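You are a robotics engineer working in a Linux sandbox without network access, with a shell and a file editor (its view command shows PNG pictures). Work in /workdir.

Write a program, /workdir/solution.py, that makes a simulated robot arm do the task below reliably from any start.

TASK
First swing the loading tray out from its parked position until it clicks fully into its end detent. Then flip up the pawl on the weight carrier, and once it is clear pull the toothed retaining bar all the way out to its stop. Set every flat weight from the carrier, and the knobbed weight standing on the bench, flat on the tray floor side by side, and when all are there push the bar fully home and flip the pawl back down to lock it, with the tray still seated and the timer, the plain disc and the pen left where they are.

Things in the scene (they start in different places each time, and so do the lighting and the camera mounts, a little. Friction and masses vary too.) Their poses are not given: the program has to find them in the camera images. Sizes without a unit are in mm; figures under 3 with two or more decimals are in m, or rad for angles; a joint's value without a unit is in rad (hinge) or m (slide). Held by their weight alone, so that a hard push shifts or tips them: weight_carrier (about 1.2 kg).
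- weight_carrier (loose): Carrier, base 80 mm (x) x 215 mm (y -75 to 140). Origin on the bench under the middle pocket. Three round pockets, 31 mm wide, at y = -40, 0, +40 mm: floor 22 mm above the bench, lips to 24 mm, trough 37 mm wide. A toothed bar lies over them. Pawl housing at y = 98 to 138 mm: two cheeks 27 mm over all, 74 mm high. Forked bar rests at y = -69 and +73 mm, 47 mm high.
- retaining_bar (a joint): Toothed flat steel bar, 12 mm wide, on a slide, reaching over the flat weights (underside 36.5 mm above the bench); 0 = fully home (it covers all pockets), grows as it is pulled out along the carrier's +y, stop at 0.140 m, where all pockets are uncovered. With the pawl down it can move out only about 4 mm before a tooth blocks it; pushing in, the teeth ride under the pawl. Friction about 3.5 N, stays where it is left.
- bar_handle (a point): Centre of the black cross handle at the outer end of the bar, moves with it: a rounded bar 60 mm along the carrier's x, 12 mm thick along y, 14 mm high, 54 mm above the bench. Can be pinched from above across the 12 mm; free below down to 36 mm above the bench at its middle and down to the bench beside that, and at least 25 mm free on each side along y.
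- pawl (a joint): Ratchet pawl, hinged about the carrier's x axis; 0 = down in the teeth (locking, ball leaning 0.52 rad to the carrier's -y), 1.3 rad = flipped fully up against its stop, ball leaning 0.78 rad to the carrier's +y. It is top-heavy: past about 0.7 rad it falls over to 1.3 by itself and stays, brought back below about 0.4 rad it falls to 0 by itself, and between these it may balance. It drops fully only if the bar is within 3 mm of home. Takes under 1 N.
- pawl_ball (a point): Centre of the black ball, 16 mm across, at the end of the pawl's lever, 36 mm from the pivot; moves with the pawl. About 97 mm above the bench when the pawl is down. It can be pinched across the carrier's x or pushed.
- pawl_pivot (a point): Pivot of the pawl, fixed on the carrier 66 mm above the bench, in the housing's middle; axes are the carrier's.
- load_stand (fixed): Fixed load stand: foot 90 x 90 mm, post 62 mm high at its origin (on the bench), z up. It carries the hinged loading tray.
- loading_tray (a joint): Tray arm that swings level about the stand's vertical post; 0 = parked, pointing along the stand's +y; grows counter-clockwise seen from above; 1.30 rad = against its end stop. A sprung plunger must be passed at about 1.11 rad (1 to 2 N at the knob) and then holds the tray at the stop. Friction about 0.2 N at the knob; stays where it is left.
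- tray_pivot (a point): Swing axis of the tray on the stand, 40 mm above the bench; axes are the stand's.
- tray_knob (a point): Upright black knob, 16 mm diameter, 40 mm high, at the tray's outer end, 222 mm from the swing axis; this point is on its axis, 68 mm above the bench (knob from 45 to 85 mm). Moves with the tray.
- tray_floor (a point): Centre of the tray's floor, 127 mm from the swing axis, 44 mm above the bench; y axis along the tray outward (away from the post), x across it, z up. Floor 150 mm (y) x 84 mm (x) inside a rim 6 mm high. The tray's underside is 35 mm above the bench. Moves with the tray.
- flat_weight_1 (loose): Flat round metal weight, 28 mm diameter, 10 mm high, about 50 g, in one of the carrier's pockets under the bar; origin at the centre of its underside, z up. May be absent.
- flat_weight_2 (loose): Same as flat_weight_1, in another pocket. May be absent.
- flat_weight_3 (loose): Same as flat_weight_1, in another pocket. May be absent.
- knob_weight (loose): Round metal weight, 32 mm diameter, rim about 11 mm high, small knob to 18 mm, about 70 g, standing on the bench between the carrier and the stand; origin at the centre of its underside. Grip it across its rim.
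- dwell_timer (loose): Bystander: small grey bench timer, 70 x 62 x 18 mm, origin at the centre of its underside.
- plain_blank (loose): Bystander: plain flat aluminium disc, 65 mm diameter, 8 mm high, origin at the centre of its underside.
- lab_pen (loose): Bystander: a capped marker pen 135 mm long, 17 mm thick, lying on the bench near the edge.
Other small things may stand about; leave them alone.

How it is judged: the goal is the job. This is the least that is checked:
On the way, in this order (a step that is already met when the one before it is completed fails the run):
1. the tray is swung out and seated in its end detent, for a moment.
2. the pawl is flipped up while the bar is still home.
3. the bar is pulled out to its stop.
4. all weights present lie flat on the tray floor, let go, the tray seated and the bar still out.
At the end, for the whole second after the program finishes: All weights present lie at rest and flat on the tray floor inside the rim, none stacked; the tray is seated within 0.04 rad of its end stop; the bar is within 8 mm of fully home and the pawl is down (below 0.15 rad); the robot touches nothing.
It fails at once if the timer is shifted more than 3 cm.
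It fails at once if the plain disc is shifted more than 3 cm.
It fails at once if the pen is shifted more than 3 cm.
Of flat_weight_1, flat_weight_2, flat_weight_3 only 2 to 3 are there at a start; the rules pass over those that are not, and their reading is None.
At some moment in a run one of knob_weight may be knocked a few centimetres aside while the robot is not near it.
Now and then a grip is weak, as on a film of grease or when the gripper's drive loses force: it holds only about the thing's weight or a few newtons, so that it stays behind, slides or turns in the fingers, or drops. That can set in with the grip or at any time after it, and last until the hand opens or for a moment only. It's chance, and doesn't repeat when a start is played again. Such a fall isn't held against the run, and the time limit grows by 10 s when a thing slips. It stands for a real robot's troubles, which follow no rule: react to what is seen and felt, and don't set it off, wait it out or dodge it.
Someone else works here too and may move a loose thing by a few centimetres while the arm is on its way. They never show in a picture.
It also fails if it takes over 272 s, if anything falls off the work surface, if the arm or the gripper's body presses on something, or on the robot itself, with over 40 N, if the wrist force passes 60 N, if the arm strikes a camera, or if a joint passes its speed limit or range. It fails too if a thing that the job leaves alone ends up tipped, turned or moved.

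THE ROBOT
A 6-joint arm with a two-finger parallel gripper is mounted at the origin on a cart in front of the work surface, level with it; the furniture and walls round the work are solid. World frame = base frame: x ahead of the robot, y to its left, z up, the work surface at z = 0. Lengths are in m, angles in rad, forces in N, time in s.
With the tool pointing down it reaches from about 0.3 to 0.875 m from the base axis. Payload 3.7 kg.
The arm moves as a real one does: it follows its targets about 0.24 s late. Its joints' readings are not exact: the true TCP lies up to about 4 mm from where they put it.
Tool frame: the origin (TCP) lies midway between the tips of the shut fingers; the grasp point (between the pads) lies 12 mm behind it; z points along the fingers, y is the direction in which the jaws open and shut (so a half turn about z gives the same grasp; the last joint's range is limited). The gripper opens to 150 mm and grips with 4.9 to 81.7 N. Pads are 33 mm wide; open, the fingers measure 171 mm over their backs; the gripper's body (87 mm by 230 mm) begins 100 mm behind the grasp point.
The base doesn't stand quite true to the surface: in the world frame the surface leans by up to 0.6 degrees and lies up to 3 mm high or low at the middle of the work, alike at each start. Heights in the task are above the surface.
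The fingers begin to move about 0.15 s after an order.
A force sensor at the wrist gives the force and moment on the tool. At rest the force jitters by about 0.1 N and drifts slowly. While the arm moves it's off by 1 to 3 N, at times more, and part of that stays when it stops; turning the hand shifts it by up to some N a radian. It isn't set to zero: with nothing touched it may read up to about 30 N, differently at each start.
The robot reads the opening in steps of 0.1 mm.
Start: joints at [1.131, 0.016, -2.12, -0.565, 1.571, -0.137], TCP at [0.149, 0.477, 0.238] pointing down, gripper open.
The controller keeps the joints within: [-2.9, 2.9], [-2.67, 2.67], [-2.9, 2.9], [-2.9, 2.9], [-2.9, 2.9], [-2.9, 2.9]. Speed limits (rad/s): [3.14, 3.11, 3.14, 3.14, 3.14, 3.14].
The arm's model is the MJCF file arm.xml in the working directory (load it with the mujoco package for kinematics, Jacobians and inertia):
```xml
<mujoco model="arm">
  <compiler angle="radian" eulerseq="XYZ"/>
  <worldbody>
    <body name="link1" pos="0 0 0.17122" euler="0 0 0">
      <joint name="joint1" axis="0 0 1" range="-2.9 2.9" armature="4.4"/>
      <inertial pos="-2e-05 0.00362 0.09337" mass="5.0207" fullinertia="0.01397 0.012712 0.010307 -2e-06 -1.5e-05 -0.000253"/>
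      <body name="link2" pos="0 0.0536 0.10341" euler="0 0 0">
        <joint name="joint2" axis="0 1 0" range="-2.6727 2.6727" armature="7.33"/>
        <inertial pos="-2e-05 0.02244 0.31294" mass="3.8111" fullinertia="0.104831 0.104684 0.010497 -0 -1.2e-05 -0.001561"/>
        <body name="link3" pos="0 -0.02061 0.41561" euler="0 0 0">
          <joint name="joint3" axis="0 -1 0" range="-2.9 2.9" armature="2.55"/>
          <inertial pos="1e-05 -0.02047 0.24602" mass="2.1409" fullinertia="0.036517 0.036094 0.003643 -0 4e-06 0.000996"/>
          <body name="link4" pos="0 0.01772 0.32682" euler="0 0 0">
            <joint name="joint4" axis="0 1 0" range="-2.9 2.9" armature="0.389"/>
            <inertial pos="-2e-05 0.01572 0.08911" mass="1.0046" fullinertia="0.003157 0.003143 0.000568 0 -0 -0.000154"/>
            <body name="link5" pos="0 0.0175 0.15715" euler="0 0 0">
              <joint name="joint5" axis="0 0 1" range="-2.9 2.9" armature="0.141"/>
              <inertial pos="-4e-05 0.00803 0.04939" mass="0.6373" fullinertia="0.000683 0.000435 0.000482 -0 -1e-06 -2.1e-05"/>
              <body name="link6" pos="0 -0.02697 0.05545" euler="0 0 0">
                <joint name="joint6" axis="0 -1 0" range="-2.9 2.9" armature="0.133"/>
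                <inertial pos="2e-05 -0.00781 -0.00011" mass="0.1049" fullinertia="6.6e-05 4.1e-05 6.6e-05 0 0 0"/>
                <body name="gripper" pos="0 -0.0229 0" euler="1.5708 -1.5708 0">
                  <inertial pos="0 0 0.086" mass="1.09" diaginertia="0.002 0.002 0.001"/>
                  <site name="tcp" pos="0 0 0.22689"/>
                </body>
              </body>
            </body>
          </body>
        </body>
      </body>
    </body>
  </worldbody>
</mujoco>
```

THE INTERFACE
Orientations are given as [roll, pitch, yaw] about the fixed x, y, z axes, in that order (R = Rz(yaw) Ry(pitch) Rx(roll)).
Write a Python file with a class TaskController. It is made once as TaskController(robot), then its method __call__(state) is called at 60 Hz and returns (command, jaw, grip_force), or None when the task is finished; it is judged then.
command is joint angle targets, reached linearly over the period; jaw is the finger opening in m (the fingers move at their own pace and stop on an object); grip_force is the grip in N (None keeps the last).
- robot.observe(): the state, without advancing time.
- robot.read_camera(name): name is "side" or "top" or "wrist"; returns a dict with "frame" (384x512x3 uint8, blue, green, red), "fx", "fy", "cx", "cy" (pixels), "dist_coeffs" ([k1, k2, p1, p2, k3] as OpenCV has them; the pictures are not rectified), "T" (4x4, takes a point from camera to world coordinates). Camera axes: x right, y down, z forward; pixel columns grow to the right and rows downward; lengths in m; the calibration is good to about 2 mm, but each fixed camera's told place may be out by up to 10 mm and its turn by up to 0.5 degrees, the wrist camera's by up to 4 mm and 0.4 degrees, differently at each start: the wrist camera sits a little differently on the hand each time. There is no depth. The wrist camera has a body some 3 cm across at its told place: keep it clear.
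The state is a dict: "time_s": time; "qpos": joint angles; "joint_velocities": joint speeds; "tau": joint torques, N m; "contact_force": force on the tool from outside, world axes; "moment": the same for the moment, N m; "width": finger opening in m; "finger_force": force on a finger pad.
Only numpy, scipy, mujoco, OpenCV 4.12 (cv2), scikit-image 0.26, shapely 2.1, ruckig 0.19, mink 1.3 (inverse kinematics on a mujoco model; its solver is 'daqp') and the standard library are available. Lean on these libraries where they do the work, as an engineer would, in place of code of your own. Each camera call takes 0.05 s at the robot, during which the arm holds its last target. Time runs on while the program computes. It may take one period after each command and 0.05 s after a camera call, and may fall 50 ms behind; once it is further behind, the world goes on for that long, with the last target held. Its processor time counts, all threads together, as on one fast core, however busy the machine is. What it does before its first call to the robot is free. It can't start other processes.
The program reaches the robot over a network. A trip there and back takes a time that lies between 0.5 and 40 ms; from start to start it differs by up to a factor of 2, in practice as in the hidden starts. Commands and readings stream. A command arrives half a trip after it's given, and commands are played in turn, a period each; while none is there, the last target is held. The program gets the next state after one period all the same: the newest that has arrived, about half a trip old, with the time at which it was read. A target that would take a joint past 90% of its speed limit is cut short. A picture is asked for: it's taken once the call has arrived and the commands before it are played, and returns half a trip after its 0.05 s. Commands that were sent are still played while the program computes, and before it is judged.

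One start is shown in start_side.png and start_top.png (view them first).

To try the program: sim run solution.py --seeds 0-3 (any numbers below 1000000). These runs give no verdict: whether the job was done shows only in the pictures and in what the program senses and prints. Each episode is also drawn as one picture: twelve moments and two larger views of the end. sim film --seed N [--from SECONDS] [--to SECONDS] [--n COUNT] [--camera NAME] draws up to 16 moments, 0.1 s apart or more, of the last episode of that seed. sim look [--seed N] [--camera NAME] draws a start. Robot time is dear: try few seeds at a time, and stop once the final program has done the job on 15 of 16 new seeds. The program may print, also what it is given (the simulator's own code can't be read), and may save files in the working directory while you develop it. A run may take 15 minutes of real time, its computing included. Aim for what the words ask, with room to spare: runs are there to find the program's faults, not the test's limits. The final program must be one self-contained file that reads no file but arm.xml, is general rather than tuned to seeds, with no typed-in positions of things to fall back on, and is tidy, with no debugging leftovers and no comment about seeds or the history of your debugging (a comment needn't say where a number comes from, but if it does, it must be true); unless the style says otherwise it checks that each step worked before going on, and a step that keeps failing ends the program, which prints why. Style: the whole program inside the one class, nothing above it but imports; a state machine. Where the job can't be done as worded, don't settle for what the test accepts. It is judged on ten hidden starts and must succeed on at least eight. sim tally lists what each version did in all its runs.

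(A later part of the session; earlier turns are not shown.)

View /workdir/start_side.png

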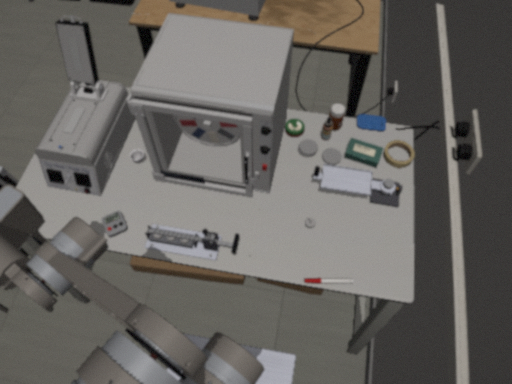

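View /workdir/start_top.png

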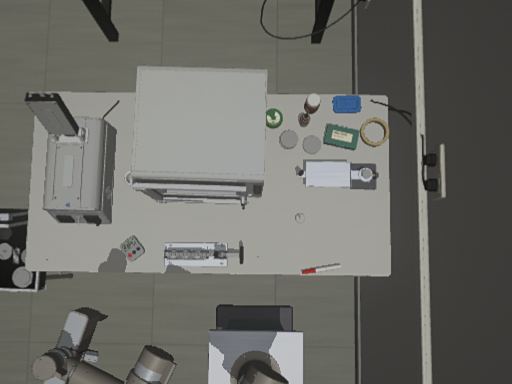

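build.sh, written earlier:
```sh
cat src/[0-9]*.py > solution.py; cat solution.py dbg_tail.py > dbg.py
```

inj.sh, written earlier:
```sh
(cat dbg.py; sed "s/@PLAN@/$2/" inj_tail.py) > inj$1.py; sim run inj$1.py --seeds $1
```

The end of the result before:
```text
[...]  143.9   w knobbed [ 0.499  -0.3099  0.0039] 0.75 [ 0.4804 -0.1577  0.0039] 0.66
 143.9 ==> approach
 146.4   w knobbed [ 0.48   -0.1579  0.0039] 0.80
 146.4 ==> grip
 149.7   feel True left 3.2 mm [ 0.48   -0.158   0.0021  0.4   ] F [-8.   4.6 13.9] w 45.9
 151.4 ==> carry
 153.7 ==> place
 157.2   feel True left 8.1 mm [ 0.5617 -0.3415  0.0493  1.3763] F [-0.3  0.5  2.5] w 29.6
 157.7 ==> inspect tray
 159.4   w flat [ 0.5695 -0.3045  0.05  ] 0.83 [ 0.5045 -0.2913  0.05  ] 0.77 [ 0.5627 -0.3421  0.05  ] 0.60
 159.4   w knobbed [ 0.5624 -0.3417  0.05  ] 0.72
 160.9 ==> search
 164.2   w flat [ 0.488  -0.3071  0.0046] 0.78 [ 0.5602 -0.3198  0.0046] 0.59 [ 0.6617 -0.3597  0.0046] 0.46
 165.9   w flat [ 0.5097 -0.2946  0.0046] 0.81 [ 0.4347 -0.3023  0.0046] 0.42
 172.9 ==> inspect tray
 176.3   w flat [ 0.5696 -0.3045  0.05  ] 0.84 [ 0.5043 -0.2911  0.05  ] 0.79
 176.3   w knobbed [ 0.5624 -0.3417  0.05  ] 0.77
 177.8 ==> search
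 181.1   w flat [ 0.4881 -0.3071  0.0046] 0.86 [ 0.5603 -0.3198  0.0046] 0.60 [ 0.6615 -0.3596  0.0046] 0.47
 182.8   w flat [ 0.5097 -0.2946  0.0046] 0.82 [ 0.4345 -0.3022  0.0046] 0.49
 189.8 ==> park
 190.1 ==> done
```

```bash
cd /workdir; python3 lg.py 15540 119.3 121.3 6; python3 lg.py 15540 102.8 103.6 6; python3 - <<'E'
from off import *
a=load('15540')[0]
f=lambda s,x:min(s,key=lambda v:abs(v['t']-x))
mont([draw(v) for v in (f(a,116),f(a,162.5),f(a,167.7),f(a,169.4))],2)
E
```

View /workdir/m.png

View /workdir/pics/film_15_7.png

```text
119.32 grip cmd 494.8 246.8 -2.0 0.10 act 494.7 246.8 -0.2 F -0.1 0.0 0.2 w 42.0 ff 0.0
119.42 grip cmd 494.8 246.8 -0.8 0.10 act 494.8 246.8 -0.9 F -4.4 -1.0 8.1 w 42.0 ff 4.0
119.52 grip cmd 494.8 246.8 -0.3 0.10 act 494.8 246.8 -0.9 F -6.4 -1.1 11.8 w 42.0 ff 5.7
119.62 grip cmd 494.8 246.8 0.4 0.10 act 494.8 246.8 -0.9 F -6.5 -1.2 11.9 w 42.0 ff 5.7
119.72 grip cmd 494.8 246.8 0.4 0.10 act 494.8 246.8 -0.8 F 0.2 0.7 2.0 w 42.0 ff 0.9
119.82 grip cmd 494.8 246.8 0.4 0.10 act 494.5 246.7 -0.8 F 0.5 0.3 0.9 w 42.0 ff 0.3
119.92 grip cmd 494.8 246.8 0.4 0.10 act 494.2 246.6 -0.7 F 0.0 -0.0 0.3 w 42.0 ff 0.0
120.02 grip cmd 494.8 246.8 0.4 0.10 act 494.3 246.6 -0.3 F 0.0 0.2 0.3 w 42.0 ff 0.0
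120.12 grip cmd 494.8 246.8 0.4 0.10 act 494.3 246.7 -0.1 F -0.0 0.1 0.2 w 42.0 ff 0.0
120.22 grip cmd 494.8 246.8 0.4 0.10 act 494.5 246.7 0.2 F -0.0 0.3 0.2 w 42.0 ff 0.0
120.32 grip cmd 494.8 246.8 0.4 0.10 act 494.7 246.8 0.3 F 0.2 0.2 0.1 w 42.0 ff 0.0
120.42 grip cmd 494.8 246.8 0.4 0.10 act 494.7 246.8 0.4 F 0.1 0.2 0.3 w 33.7 ff 0.0
120.52 grip cmd 494.8 246.8 0.4 0.10 act 494.7 246.8 0.4 F -0.0 0.2 -0.2 w 26.9 ff 15.0
120.62 grip cmd 494.8 246.8 0.5 0.10 act 494.7 246.8 0.4 F 0.0 0.2 -0.1 w 26.9 ff 15.0
120.72 grip cmd 494.8 246.8 2.6 0.10 act 494.7 246.8 0.4 F 0.1 0.2 -0.1 w 27.5 ff 2.2
120.82 grip cmd 494.8 246.8 7.4 0.10 act 494.6 246.8 0.8 F -0.0 0.1 -0.2 w 27.5 ff 1.4
120.92 grip cmd 494.8 246.8 11.5 0.10 act 494.5 246.7 2.7 F 0.2 -0.1 -0.2 w 27.5 ff 1.4
121.02 grip cmd 494.8 246.8 12.4 0.10 act 494.7 246.8 6.2 F -0.0 -0.5 0.6 w 27.2 ff 1.4
121.12 grip cmd 494.8 246.8 12.4 0.10 act 495.3 247.0 9.8 F 0.5 0.2 0.8 w 8.6 ff 0.0
121.22 choose cmd 494.8 246.8 12.4 0.10 act 495.2 246.9 11.3 F 0.0 0.3 0.3 w 1.1 ff 0.0
102.81 carry cmd 460.4 167.7 124.1 0.17 act 458.3 214.7 121.9 F -0.3 -0.5 -1.5 w 26.7 ff 15.0
102.91 carry cmd 456.7 146.2 125.2 0.15 act 460.2 196.3 122.5 F 1.1 1.3 0.6 w 26.7 ff 15.0
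103.01 carry cmd 453.1 124.6 126.2 0.13 act 459.8 176.7 123.2 F 0.1 1.3 0.3 w 26.7 ff 15.0
103.11 carry cmd 450.4 103.3 127.0 0.12 act 457.9 156.1 124.2 F 0.7 1.5 -0.3 w 26.7 ff 15.0
103.21 carry cmd 448.7 81.9 127.4 0.12 act 455.4 135.1 125.2 F 1.9 0.8 -0.2 w 32.1 ff 0.0
103.31 carry cmd 448.1 60.4 127.6 0.13 act 453.0 113.9 126.1 F 0.1 0.2 -0.4 w 33.8 ff 0.0
103.41 carry cmd 448.1 36.7 127.6 0.15 act 451.3 92.7 126.7 F 0.6 0.8 -0.1 w 33.9 ff 0.0
103.51 carry cmd 448.1 12.2 127.6 0.17 act 450.3 70.8 127.0 F 0.3 0.3 -0.6 w 25.6 ff 0.0
```

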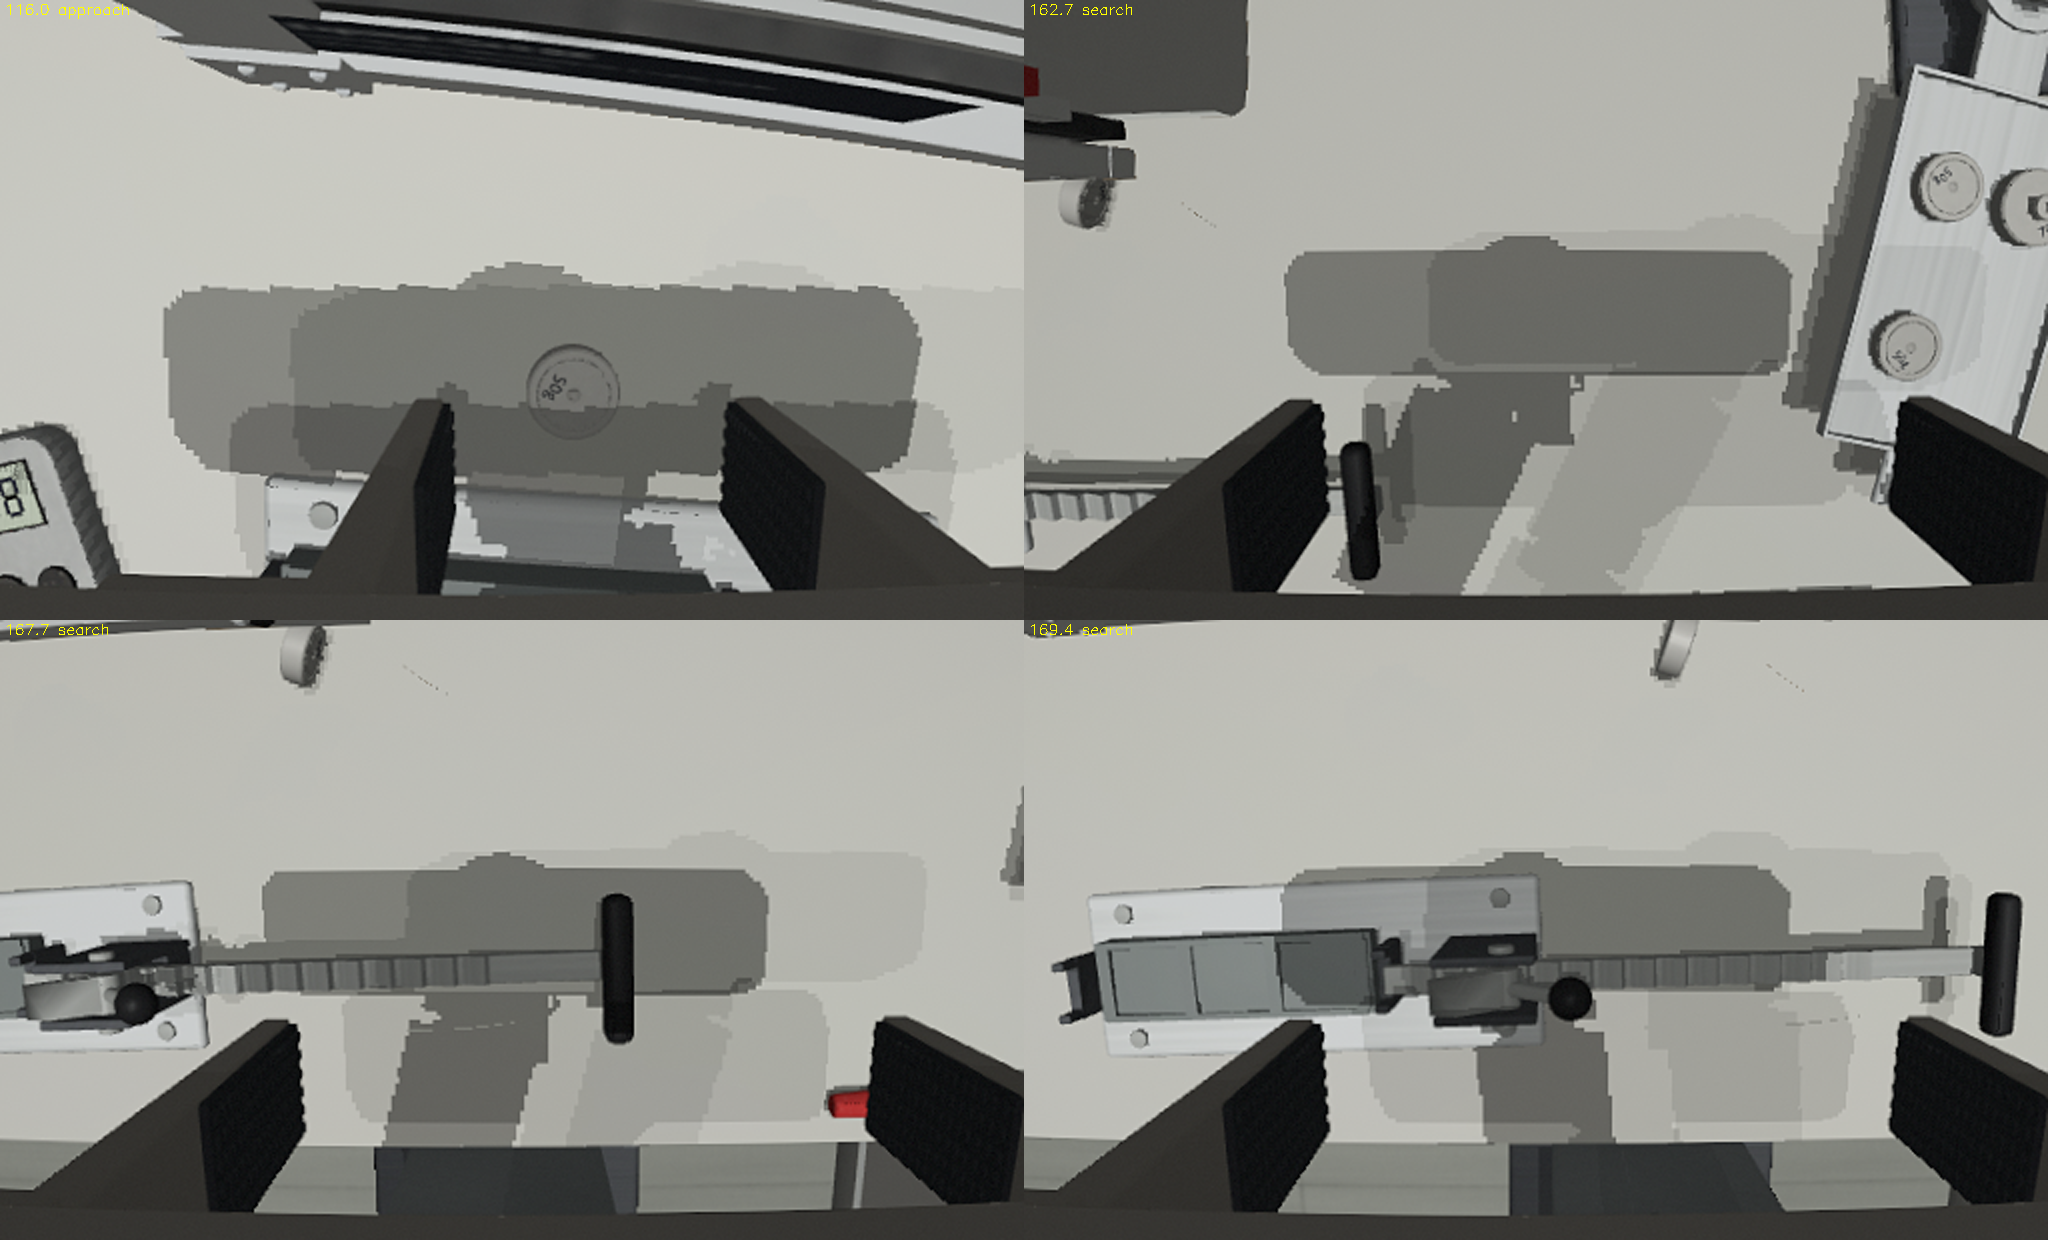

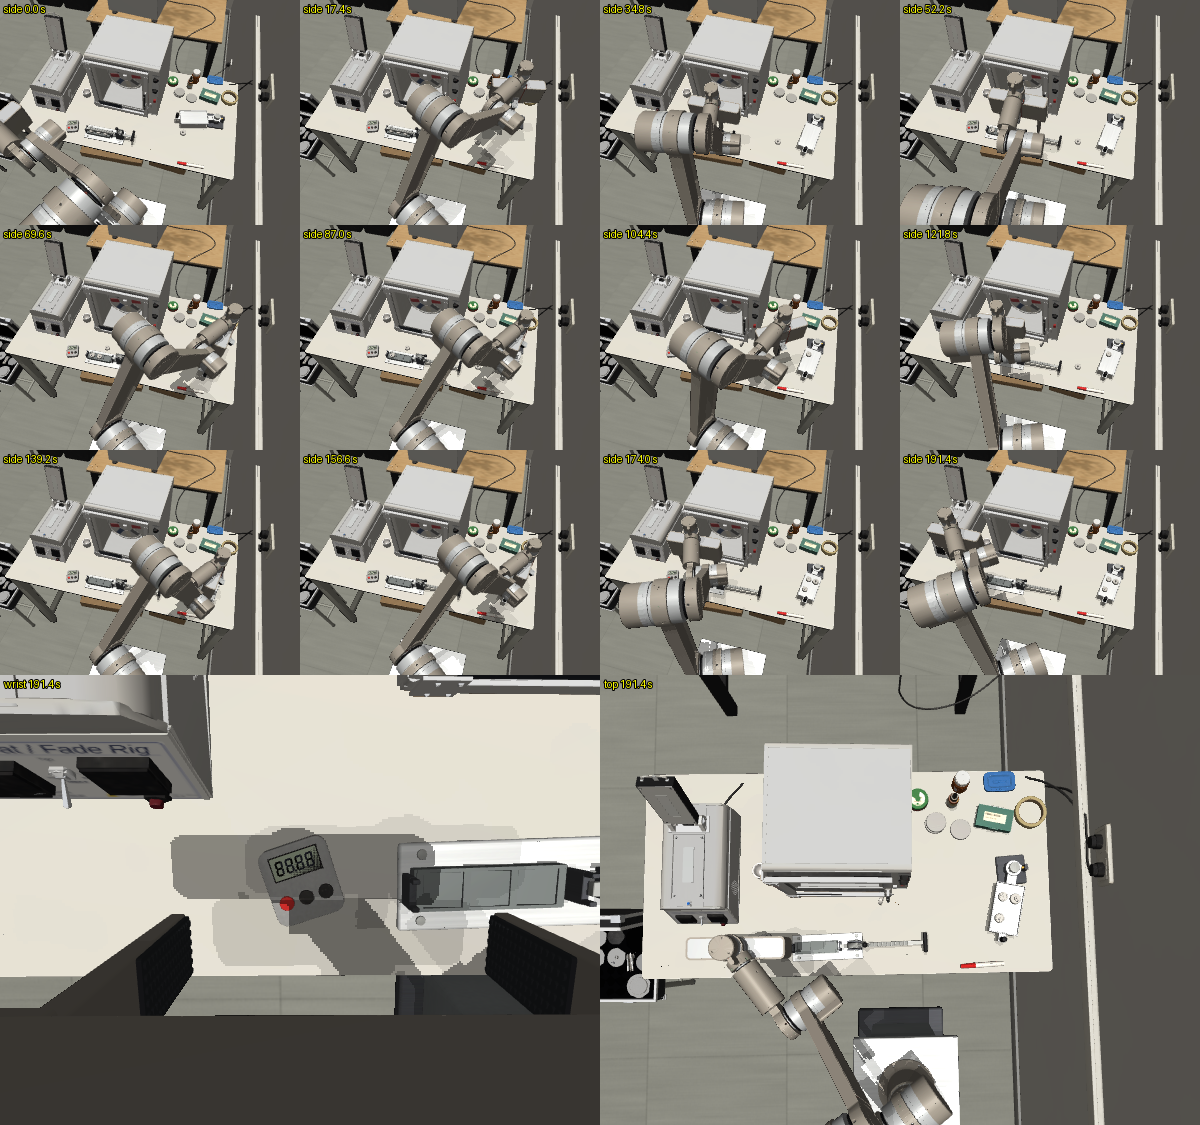

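```bash
cd /workdir; python3 - <<'E'
from ed import *
between("        def merit(hand):","    def _way_out",'''        def merit(hand):
            fingers = self._finger_outlines(hand, hand[3], self.RADIUS[weight["kind"]], self._opening(weight))
            return (min(fingers.distance(in_way), 0.006) / 0.002 - (fingers & in_way).area / 1e-5
                    - (self._hand_outline(hand) & behind).area / 1e-4 - sum(np.cos(hand[3] - old) ** 8 for old in tried)
                    - np.linalg.norm(hand[:3] - point) / 0.008 - 0.3 * abs(hand[3] - 0.4))

        grasp = max((np.r_[point + shift * np.array([np.cos(turn), np.sin(turn), 0]), turn]
                     for turn in (np.arange(-1.6, 1.61, 0.1) if yaw is None else [yaw])
                     for shift in (0, -0.004, 0.004, -0.008, 0.008)), key=merit)
        if self._hand_outline(grasp).intersects(behind.buffer(-0.038)):
            raise self.GaveUp("a weight lies too close to the equipment behind the carrier")
        return grasp

''')
rep("    def _finger_outlines(",'''    def _hand_outline(self, hand):
        """The gripper's body and the wrist camera, from above."""
        pose = np.r_[hand[:3], 0, 0, hand[3]]
        return self._outline(pose, -0.026, 0.026, -0.116, 0.116) | self._outline(pose, -0.065, 0.085, -0.02, 0.04)

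    def _finger_outlines(''')
E
sh build.sh; cat dbg.py under_tail.py > under.py
sim run under.py --seeds 4 > o1 & sh inj.sh 8 "{1:4.3,2:4.15}" > o2 & wait; cat o1 o2;  for f in $(ls -tr d/*.txt|tail -2); do echo $f; awk '$1>85' $f | grep -vE "shot|_shape|choose" | cut -c1-150; done
```

```text
seed 4: ran (173.42 s, 13.23 s of it while the program computed)
  peaks (forces smoothed over 0.04 s; joint_speed as a share of its limit): {'wrist_N': 16.92, 'joint_speed': 0.63}
  printed:
    log 42379
    Giving up in state 'search': a weight is nowhere to be seen after 1 tries.
    carrier [ 0.4414  0.2444 -3.1357  0.1408  1.282 ] from [0.4393 0.2478] stand [ 0.6709 -0.3593 -0.0268  1.2942] {'not all weights are on the tray': 5, 'the pockets are not empty': 3, 'a weight is nowhere to be seen': 2}
seed 4 drawn, picture: /workdir/pics/film_16_4.png
1 run
seed 8: ran (202.79 s, 18.62 s of it while the program computed)
  peaks (forces smoothed over 0.04 s; joint_speed as a share of its limit): {'wrist_N': 15.95, 'joint_speed': 0.64}; upsets: ['knob_weight was moved 16 mm at 15.8 s', 'knob_weight knocked at 26.7 s']
  printed:
    log 88102
    The weight slipped out of the hand.
    The weight did not come with the hand.
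    The weight slipped out of the hand.
    Giving up in state 'search': a weight is nowhere to be seen after 1 tries.
    carrier [ 0.4201  0.2684 -3.0472  0.1399  1.2803] from [0.4178 0.2717] stand [ 0.6829 -0.3588  0.0071  1.2945] {'the pockets are not empty': 5, 'not all weights are on the tray': 7, 'a weight is nowhere to be seen': 2}
seed 8 drawn, picture: /workdir/pics/film_17_8.png
1 run
d/42379.txt
  86.4   w flat [ 0.5878 -0.3133  0.0501] 0.85
  87.9 ==> view pockets
  91.2   w flat [0.4412 0.2449 0.0216] 0.98 [0.4409 0.2855 0.0216] 0.88
  91.2 ==> approach
  93.2   w flat [0.4409 0.2452 0.0216] 0.97
  93.2 ==> grip
  95.5   feel False left 0.0 mm [ 0.4409  0.2452  0.0246 -1.5651] F [ 0.1 -0.1  0.2] w 42.0
  96.5 ==> carry
 101.5 ==> place
 105.2   feel True left 7.5 mm [ 0.5757 -0.3495  0.0506  1.265 ] F [-1.1 -0.5  2.1] w 26.7
 105.7 ==> inspect tray
 107.5   w flat [ 0.5759 -0.3499  0.0501] 0.83 [ 0.5878 -0.3133  0.0501] 0.81
 107.5   w knobbed [ 0.5768 -0.3474  0.0501] 0.57
 108.9 ==> view pockets
 112.1   w flat [0.4409 0.2855 0.0217] 0.86
 112.1 ==> approach
 114.2   w flat [0.4409 0.2851 0.0217] 0.90
 114.2 ==> grip
 116.5   feel False left 0.0 mm [ 0.4409  0.2851  0.0247 -1.5649] F [ 0.1  0.  -0. ] w 42.0
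 117.5 ==> carry
 122.3 ==> place
 125.8   feel True left 7.6 mm [ 0.5241 -0.2933  0.0506  1.2661] F [-1.  -0.4  2.5] w 26.7
 126.3 ==> inspect tray
 128.1   w flat [ 0.5877 -0.3133  0.0501] 0.86 [ 0.576  -0.3499  0.0501] 0.85 [ 0.5241 -0.2934  0.0501] 0.75
 128.1   w knobbed [ 0.5765 -0.3473  0.0501] 0.59
 129.6 ==> search
 131.4   w knobbed [ 0.5185 -0.3138  0.0039] 0.87 [ 0.4705 -0.0898  0.0039] 0.65 [ 0.4511 -0.3157  0.0039] 0.53
 132.8   w knobbed [ 0.5677 -0.3709  0.0046] 0.83 [ 0.5811 -0.329   0.0046] 0.82 [ 0.5083 -0.3067  0.0046] 0.76
 134.4   w knobbed [ 0.5316 -0.2958  0.0047] 0.83 [ 0.4639 -0.2957  0.0047] 0.53
 136.2   w knobbed [ 0.4686 -0.0896  0.0026] 0.66
 141.0   w knobbed [ 0.4571  0.4108 -0.0016] 0.47
 141.0 ==> approach
 144.6 ==> search
 146.3   w knobbed [ 0.5316 -0.2958  0.0047] 0.87
 148.0   w knobbed [ 0.5185 -0.3138  0.0039] 0.83 [ 0.4705 -0.0898  0.0039] 0.67
 149.3   w knobbed [ 0.5677 -0.3709  0.0046] 0.81 [ 0.5811 -0.329   0.0046] 0.79 [ 0.5083 -0.3067  0.0046] 0.76
 151.1   w knobbed [ 0.4701 -0.0877  0.0026] 0.60
 155.8 ==> inspect tray
 159.0   w flat [ 0.5759 -0.3499  0.0501] 0.84 [ 0.5877 -0.3132  0.0501] 0.83 [ 0.5241 -0.2934  0.0501] 0.79
 159.0   w knobbed [ 0.5772 -0.3475  0.0501] 0.56
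 160.5 ==> search
 162.3   w knobbed [ 0.5184 -0.3139  0.0039] 0.86 [ 0.4705 -0.0897  0.0039] 0.67 [ 0.4512 -0.3157  0.0039] 0.48
 163.7   w knobbed [ 0.5677 -0.3709  0.0046] 0.83 [ 0.5811 -0.329   0.0046] 0.82 [ 0.5083 -0.3067  0.0046] 0.75
 165.3   w knobbed [ 0.5316 -0.2958  0.0047] 0.86
 167.1   w knobbed [ 0.4686 -0.0896  0.0026] 0.64
 171.9 ==> park
 172.1 ==> done
d/88102.txt
  89.6 ==> inspect tray
  90.7   w flat [ 0.5989 -0.3151  0.0487] 0.80
  92.2 ==> view pockets
  95.5   w flat [0.4163 0.3094 0.0217] 0.80
  95.5 ==> approach
  97.5   w flat [0.4168 0.3092 0.0217] 0.83
  97.5 ==> grip
  99.8   feel False left 0.0 mm [ 0.4168  0.3092  0.0247 -1.4786] F [-0.  -0.   0.2] w 42.0
 100.9 ==> view pockets
 102.6   w flat [0.4162 0.3088 0.0218] 0.77
 102.6 ==> approach
 104.6   w flat [0.4154 0.3085 0.0218] 0.76
 104.6 ==> grip
 106.9   feel False left 0.0 mm [ 0.4154  0.3085  0.0248 -1.4785] F [ 0.1 -0.2 -0.1] w 42.0
 108.0 ==> carry
 113.1 ==> inspect tray
 114.2   w flat [ 0.5989 -0.3152  0.0487] 0.84
 115.7 ==> view pockets
 119.3 ==> search
 122.5   w flat [ 0.5567 -0.119   0.0035] 0.56
 122.5   w knobbed [ 0.556  -0.1212  0.0035] 0.54 [ 0.473  -0.3079  0.0035] 0.47
 124.3   w flat [ 0.5595 -0.119   0.003 ] 0.69
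 124.3   w knobbed [ 0.5586 -0.1175  0.003 ] 0.64
 124.3 ==> approach
 126.9   w flat [ 0.563  -0.1158  0.003 ] 0.50
 126.9   w knobbed [ 0.5594 -0.1181  0.003 ] 0.89
 126.9 ==> grip
 130.1   feel True left 3.5 mm [ 0.5595 -0.1181  0.0015  0.6   ] F [-8.   3.1 12. ] w 45.9
 131.9 ==> carry
 134.3 ==> place
 137.7   feel True left 8.4 mm [ 0.5873 -0.3521  0.0484  1.3005] F [ 0.1 -0.2  1.2] w 30.0
 138.2 ==> inspect tray
 140.0   w flat [ 0.5989 -0.3151  0.0487] 0.84 [ 0.5881 -0.3529  0.0487] 0.83
 140.0   w knobbed [ 0.5879 -0.3526  0.0487] 0.90 [ 0.5958 -0.3161  0.0487] 0.58
 141.5 ==> search
 144.7   w flat [ 0.594  -0.3348  0.0035] 0.72
 146.4   w flat [ 0.4632 -0.304   0.0035] 0.43
 148.2   w flat [ 0.527  -0.1853  0.0019] 0.43
 153.3 ==> approach
 157.4 ==> search
 160.8   w flat [ 0.594  -0.3347  0.0035] 0.72
 162.5   w flat [ 0.4632 -0.3039  0.0035] 0.42
 166.1   w flat [0.4224 0.1179 0.001 ] 0.43
 169.5 ==> approach
 171.8 ==> search
 178.3   w flat [ 0.594  -0.3347  0.0035] 0.70
 180.0   w flat [ 0.4632 -0.304   0.0035] 0.43
 184.4 ==> inspect tray
 187.9   w flat [ 0.5882 -0.3529  0.0487] 0.86 [ 0.5989 -0.3151  0.0487] 0.82
 187.9   w knobbed [ 0.5879 -0.3526  0.0487] 0.90
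 189.3 ==> search
 192.5   w flat [ 0.5939 -0.3347  0.0035] 0.71
 197.7   w flat [0.4224 0.1178 0.001 ] 0.46
 201.2 ==> park
 201.5 ==> done
```

```bash
cd /workdir; python3 lg.py 88102 99.9 101 6; sim film --seed 8 --from 88.9 --to 90.4 --n 12 --camera wrist; cp pics/$(ls -t pics | head -1) w.png; python3 - <<'E'
from off import *
a=load('88102')[0];b=load('42379')[0]
f=lambda s,x:min(s,key=lambda v:abs(v['t']-x))
mont([draw(v) for v in (f(a,143.2),f(a,144.7),f(a,146.4),f(a,140),f(b,131.4),f(b,136.2))],2)
E
```

View /workdir/m.png

View /workdir/w.png

```text
99.92 grip cmd 416.8 309.2 24.7 -1.48 act 416.8 309.2 24.8 F -0.1 -0.1 0.1 w 42.0 ff 0.0
100.02 grip cmd 416.8 309.2 24.7 -1.48 act 416.8 309.2 24.8 F 0.1 -0.1 0.0 w 36.0 ff 0.0
100.12 grip cmd 416.8 309.2 24.7 -1.48 act 416.8 309.2 24.7 F -0.2 -0.1 0.5 w 26.7 ff 15.0
100.22 grip cmd 416.8 309.2 24.7 -1.48 act 416.8 309.2 24.7 F -0.2 -0.3 0.6 w 26.7 ff 15.0
100.32 grip cmd 416.8 309.2 26.2 -1.48 act 416.8 309.2 24.7 F -0.1 -0.1 0.4 w 27.2 ff 3.8
100.42 grip cmd 416.8 309.2 30.8 -1.48 act 416.8 309.2 24.7 F -0.0 0.0 -0.4 w 27.2 ff 3.3
100.52 grip cmd 416.8 309.2 35.3 -1.48 act 416.1 308.8 25.5 F 0.2 0.0 -0.3 w 27.2 ff 3.3
100.62 grip cmd 416.8 309.2 36.6 -1.48 act 415.8 308.7 28.7 F -0.2 -0.2 -0.1 w 26.7 ff 3.2
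100.72 grip cmd 416.8 309.2 36.7 -1.48 act 416.6 309.1 32.9 F -0.3 0.1 0.1 w 5.0 ff 0.0
100.82 grip cmd 416.8 309.2 36.7 -1.48 act 416.9 309.3 35.1 F 0.2 -0.7 -0.1 w 0.7 ff 0.0
100.92 view pockets cmd 416.8 309.2 37.0 -1.48 act 416.8 309.2 35.8 F -0.0 0.0 -0.0 w 0.5 ff 0.0
picture: /workdir/pics/part_3_8.png
```

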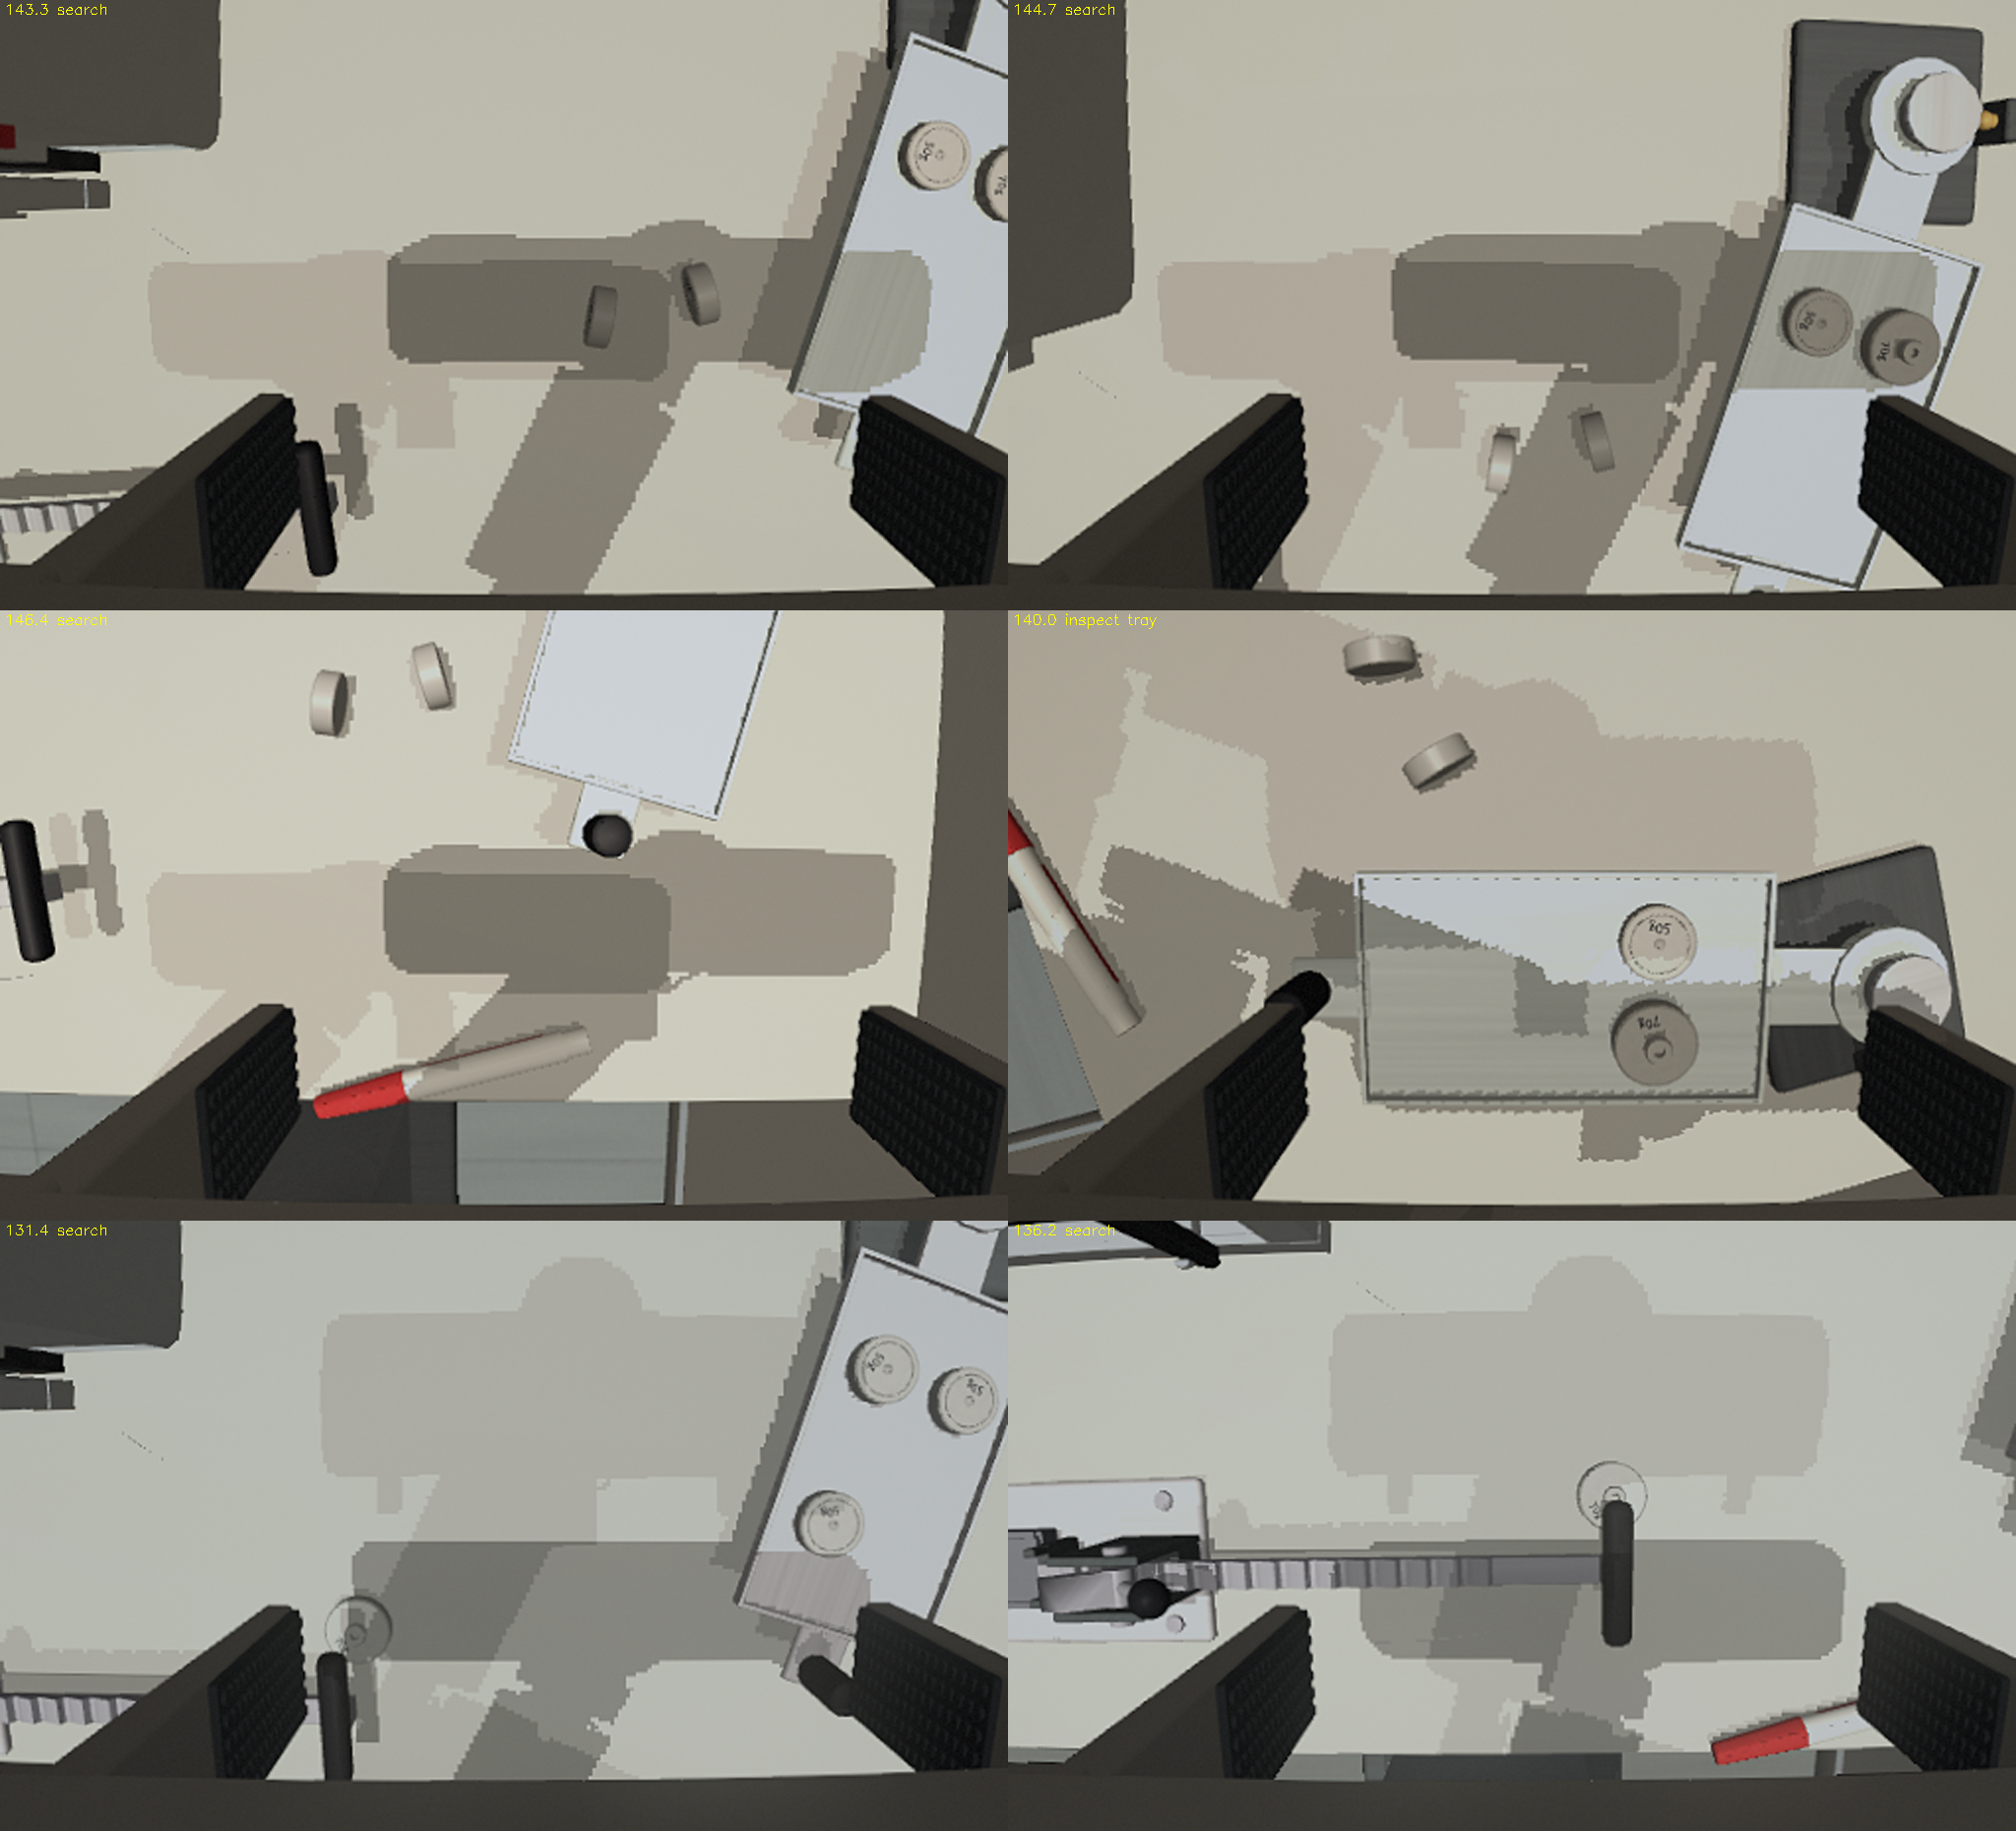

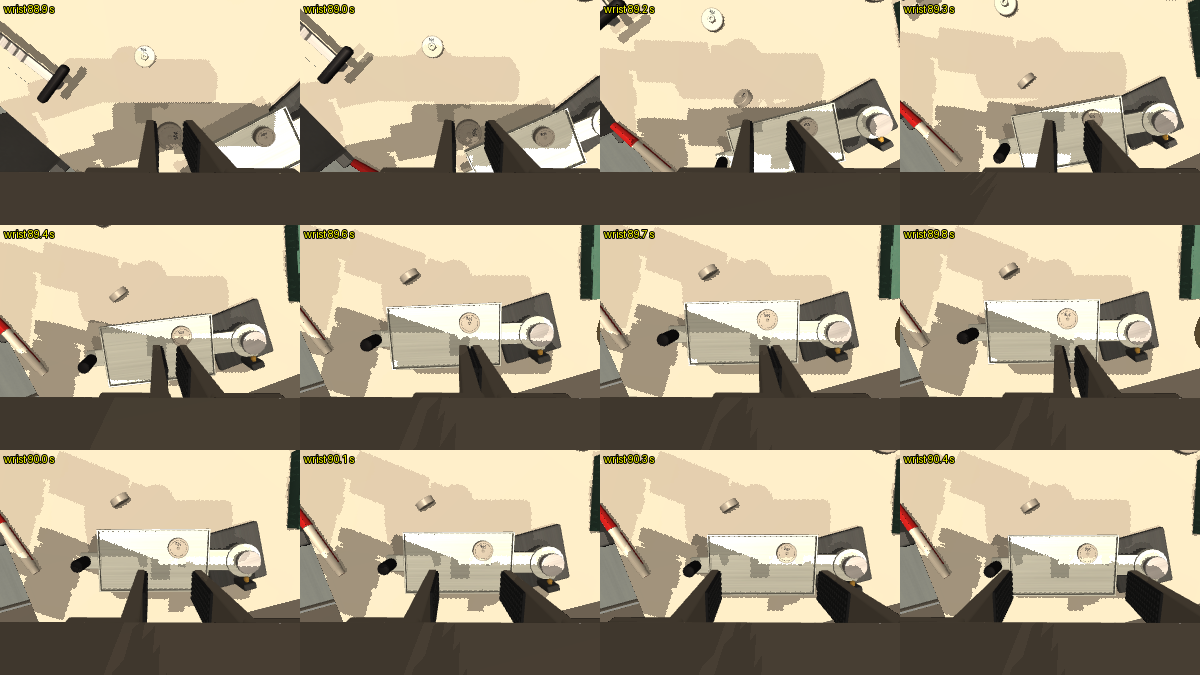

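```bash
cd /workdir; cp d/88102.pkl d/e8.pkl; cp d/15540.pkl d/e7.pkl; python3 - <<'E'
from ed import *
rep("    @staticmethod\n    def _rotation(",'''    def _upright_shape(self, pose, eye):
        """A flat weight standing on its edge, faces along y: the upper arcs of both, and the rim's two ends."""
        radius, half = self.RADIUS["flat"], self.HEIGHT["flat"] / 2
        angle = np.arctan2(eye[0], eye[2] - radius) + np.linspace(-np.pi / 2, np.pi / 2, 22)
        c, s, zero = np.cos(angle), np.sin(angle), 0 * angle
        near, far = (np.c_[radius * s, zero + y, radius * (1 + c), c, zero, -s, zero] for y in (-half, half))
        ends = [np.r_[near[end, :3] + [0, y, 0], 0, 1, 0, 0] for end in (0, -1) for y in np.linspace(0.002, 0.008, 8)]
        return np.vstack([near[3:-3], far[3:-3], ends])

    @staticmethod
    def _rotation(''')
between("            found.append({\"kind\": kind, \"pose\": pose, \"score\": self._round",None,'''            by_direction = np.sort(self._agreement(view, shape, pose).reshape(4, -1).mean(0))
            score = by_direction[:len(by_direction) // 2].mean()        # the worse half: a square scores low
            found.append({"kind": kind, "pose": pose, "score": score})
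        return sorted((weight for weight in found if weight["score"] > least), key=lambda weight: -weight["score"])

    def _find_upright(self, view, centre, reach):
        """The best match near `centre` for a flat weight that stands on its edge."""
        yaws = np.arange(-np.pi / 2, np.pi / 2, np.pi / 18)
        pose, _ = self._search(view, self._upright_shape, np.r_[centre, 0, 0, 0], self.YAW, yaws, reach, 0.002)
        pose, _, _ = self._fit([view], self._upright_shape, pose, [0.002, 0.002, 0, 0, 0, 0.2], reaches=(3, 2))
        score = np.sort(self._agreement(view, self._upright_shape, pose).reshape(6, -1).mean(1))[:3].mean()
        return {"kind": "flat", "pose": pose, "score": score}

    def _agreement(self, view, shape, pose):
        """For each edge sample, from 0 to 1, how well an edge in the picture runs along it."""
        pixels, normals, _, _ = self._edge_pixels(view, shape, pose)
        probes = pixels[:, None] + np.linspace(-1, 1, 5)[:, None] * normals[:, None]
        cosine, sine = self._orientation(*(self._sample(gradient, probes) for gradient in view["gradient"]))
        angles = 2 * np.arctan2(normals[:, 1:], normals[:, :1])
        return (np.hypot(cosine, sine) * np.maximum(np.cos(np.arctan2(sine, cosine) - angles), 0) ** 4).max(1)
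''')
rep("values, reach=0.0):","values, reach=0.0, step=0.003):")
rep("reach + 1e-6, 0.003)","reach + 1e-6, step)")
E
sh build.sh; python3 - <<'E'
from off import *
faces=[]
for n in ('e8','e7','42379'):
  for i,s in enumerate(load(n)[0]):
    if s['state']!='search' or not (141<s['t']<154 if n=='e8' else 160<s['t']<173): continue
    v=use(s);c=s['tool'][:3,3]+[.05,.01,0];t0=time.time();R=[]
    for dx in(-.06,.06):
      for dy in(-.12,0,.12):
        p=np.r_[c[:2]+[dx,dy],t._bench_level(c)];w=t._find_upright(v,p,.06)
        if t._tallest_near(w['pose'],.012)<0 and w['score']>.35:
            R.append('%s %.2f'%(w['pose'][[0,1,5]].round(3),w['score']))
            if w['score']>.6:
                eye=t._to_local(w['pose'],t._camera(v)[:3,3]);sd=np.sign(eye[1]);g=np.linspace(-.016,.016,160)
                X,Z=np.meshgrid(g,-g);P=t._to_world(w['pose'],np.stack([X,X*0+sd*.005,Z+.014],-1))
                im=t._sample(v['image'],t._project(v,t._camera(v),P));im=(im*110/np.median(im[50:110,50:110])).clip(0,255).astype('u1')
                cv2.putText(im,'%.2f %+.2f'%(w['pose'][1],eye[1]/eye[2]),(2,12),0,.45,(0,255,255));faces.append(im)
    print(n,i,'%.2f'%(time.time()-t0),R)
mont(faces,6)
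E
```

View /workdir/m.png

```text
e8 25 0.61 ['[ 0.536 -0.23   0.258] 0.83', '[ 0.526 -0.184 -0.161] 0.84']
e8 26 0.62 ['[ 0.525 -0.184 -0.178] 0.61']
e8 27 0.61 ['[ 0.535 -0.229  0.272] 0.80', '[ 0.524 -0.184 -0.156] 0.89']
e8 28 0.61 ['[ 0.527 -0.185 -0.155] 0.83']
e8 29 0.62 []
e8 30 0.58 []
e8 31 0.60 ['[ 0.445  0.414 -1.388] 0.52', '[ 0.55   0.566 -1.601] 0.49']
e7 27 0.58 []
e7 28 0.58 []
e7 29 0.60 ['[ 0.366 -0.237 -1.581] 0.60', '[ 0.363 -0.207 -1.644] 0.45']
e7 30 0.57 []
e7 31 0.56 ['[ 0.569  0.066 -0.343] 0.47']
e7 32 0.57 ['[ 0.45   0.425 -1.431] 0.41']
e7 33 0.59 ['[ 0.546  0.568 -1.648] 0.50']
42379 36 0.55 []
42379 37 0.53 []
42379 38 0.56 ['[ 0.375 -0.258 -1.371] 0.41']
42379 39 0.54 ['[0.583 0.101 1.213] 0.39']
42379 40 0.57 []
42379 41 0.56 ['[ 0.449  0.421 -1.576] 0.36']
42379 42 0.57 ['[ 0.543  0.573 -1.624] 0.48']
```

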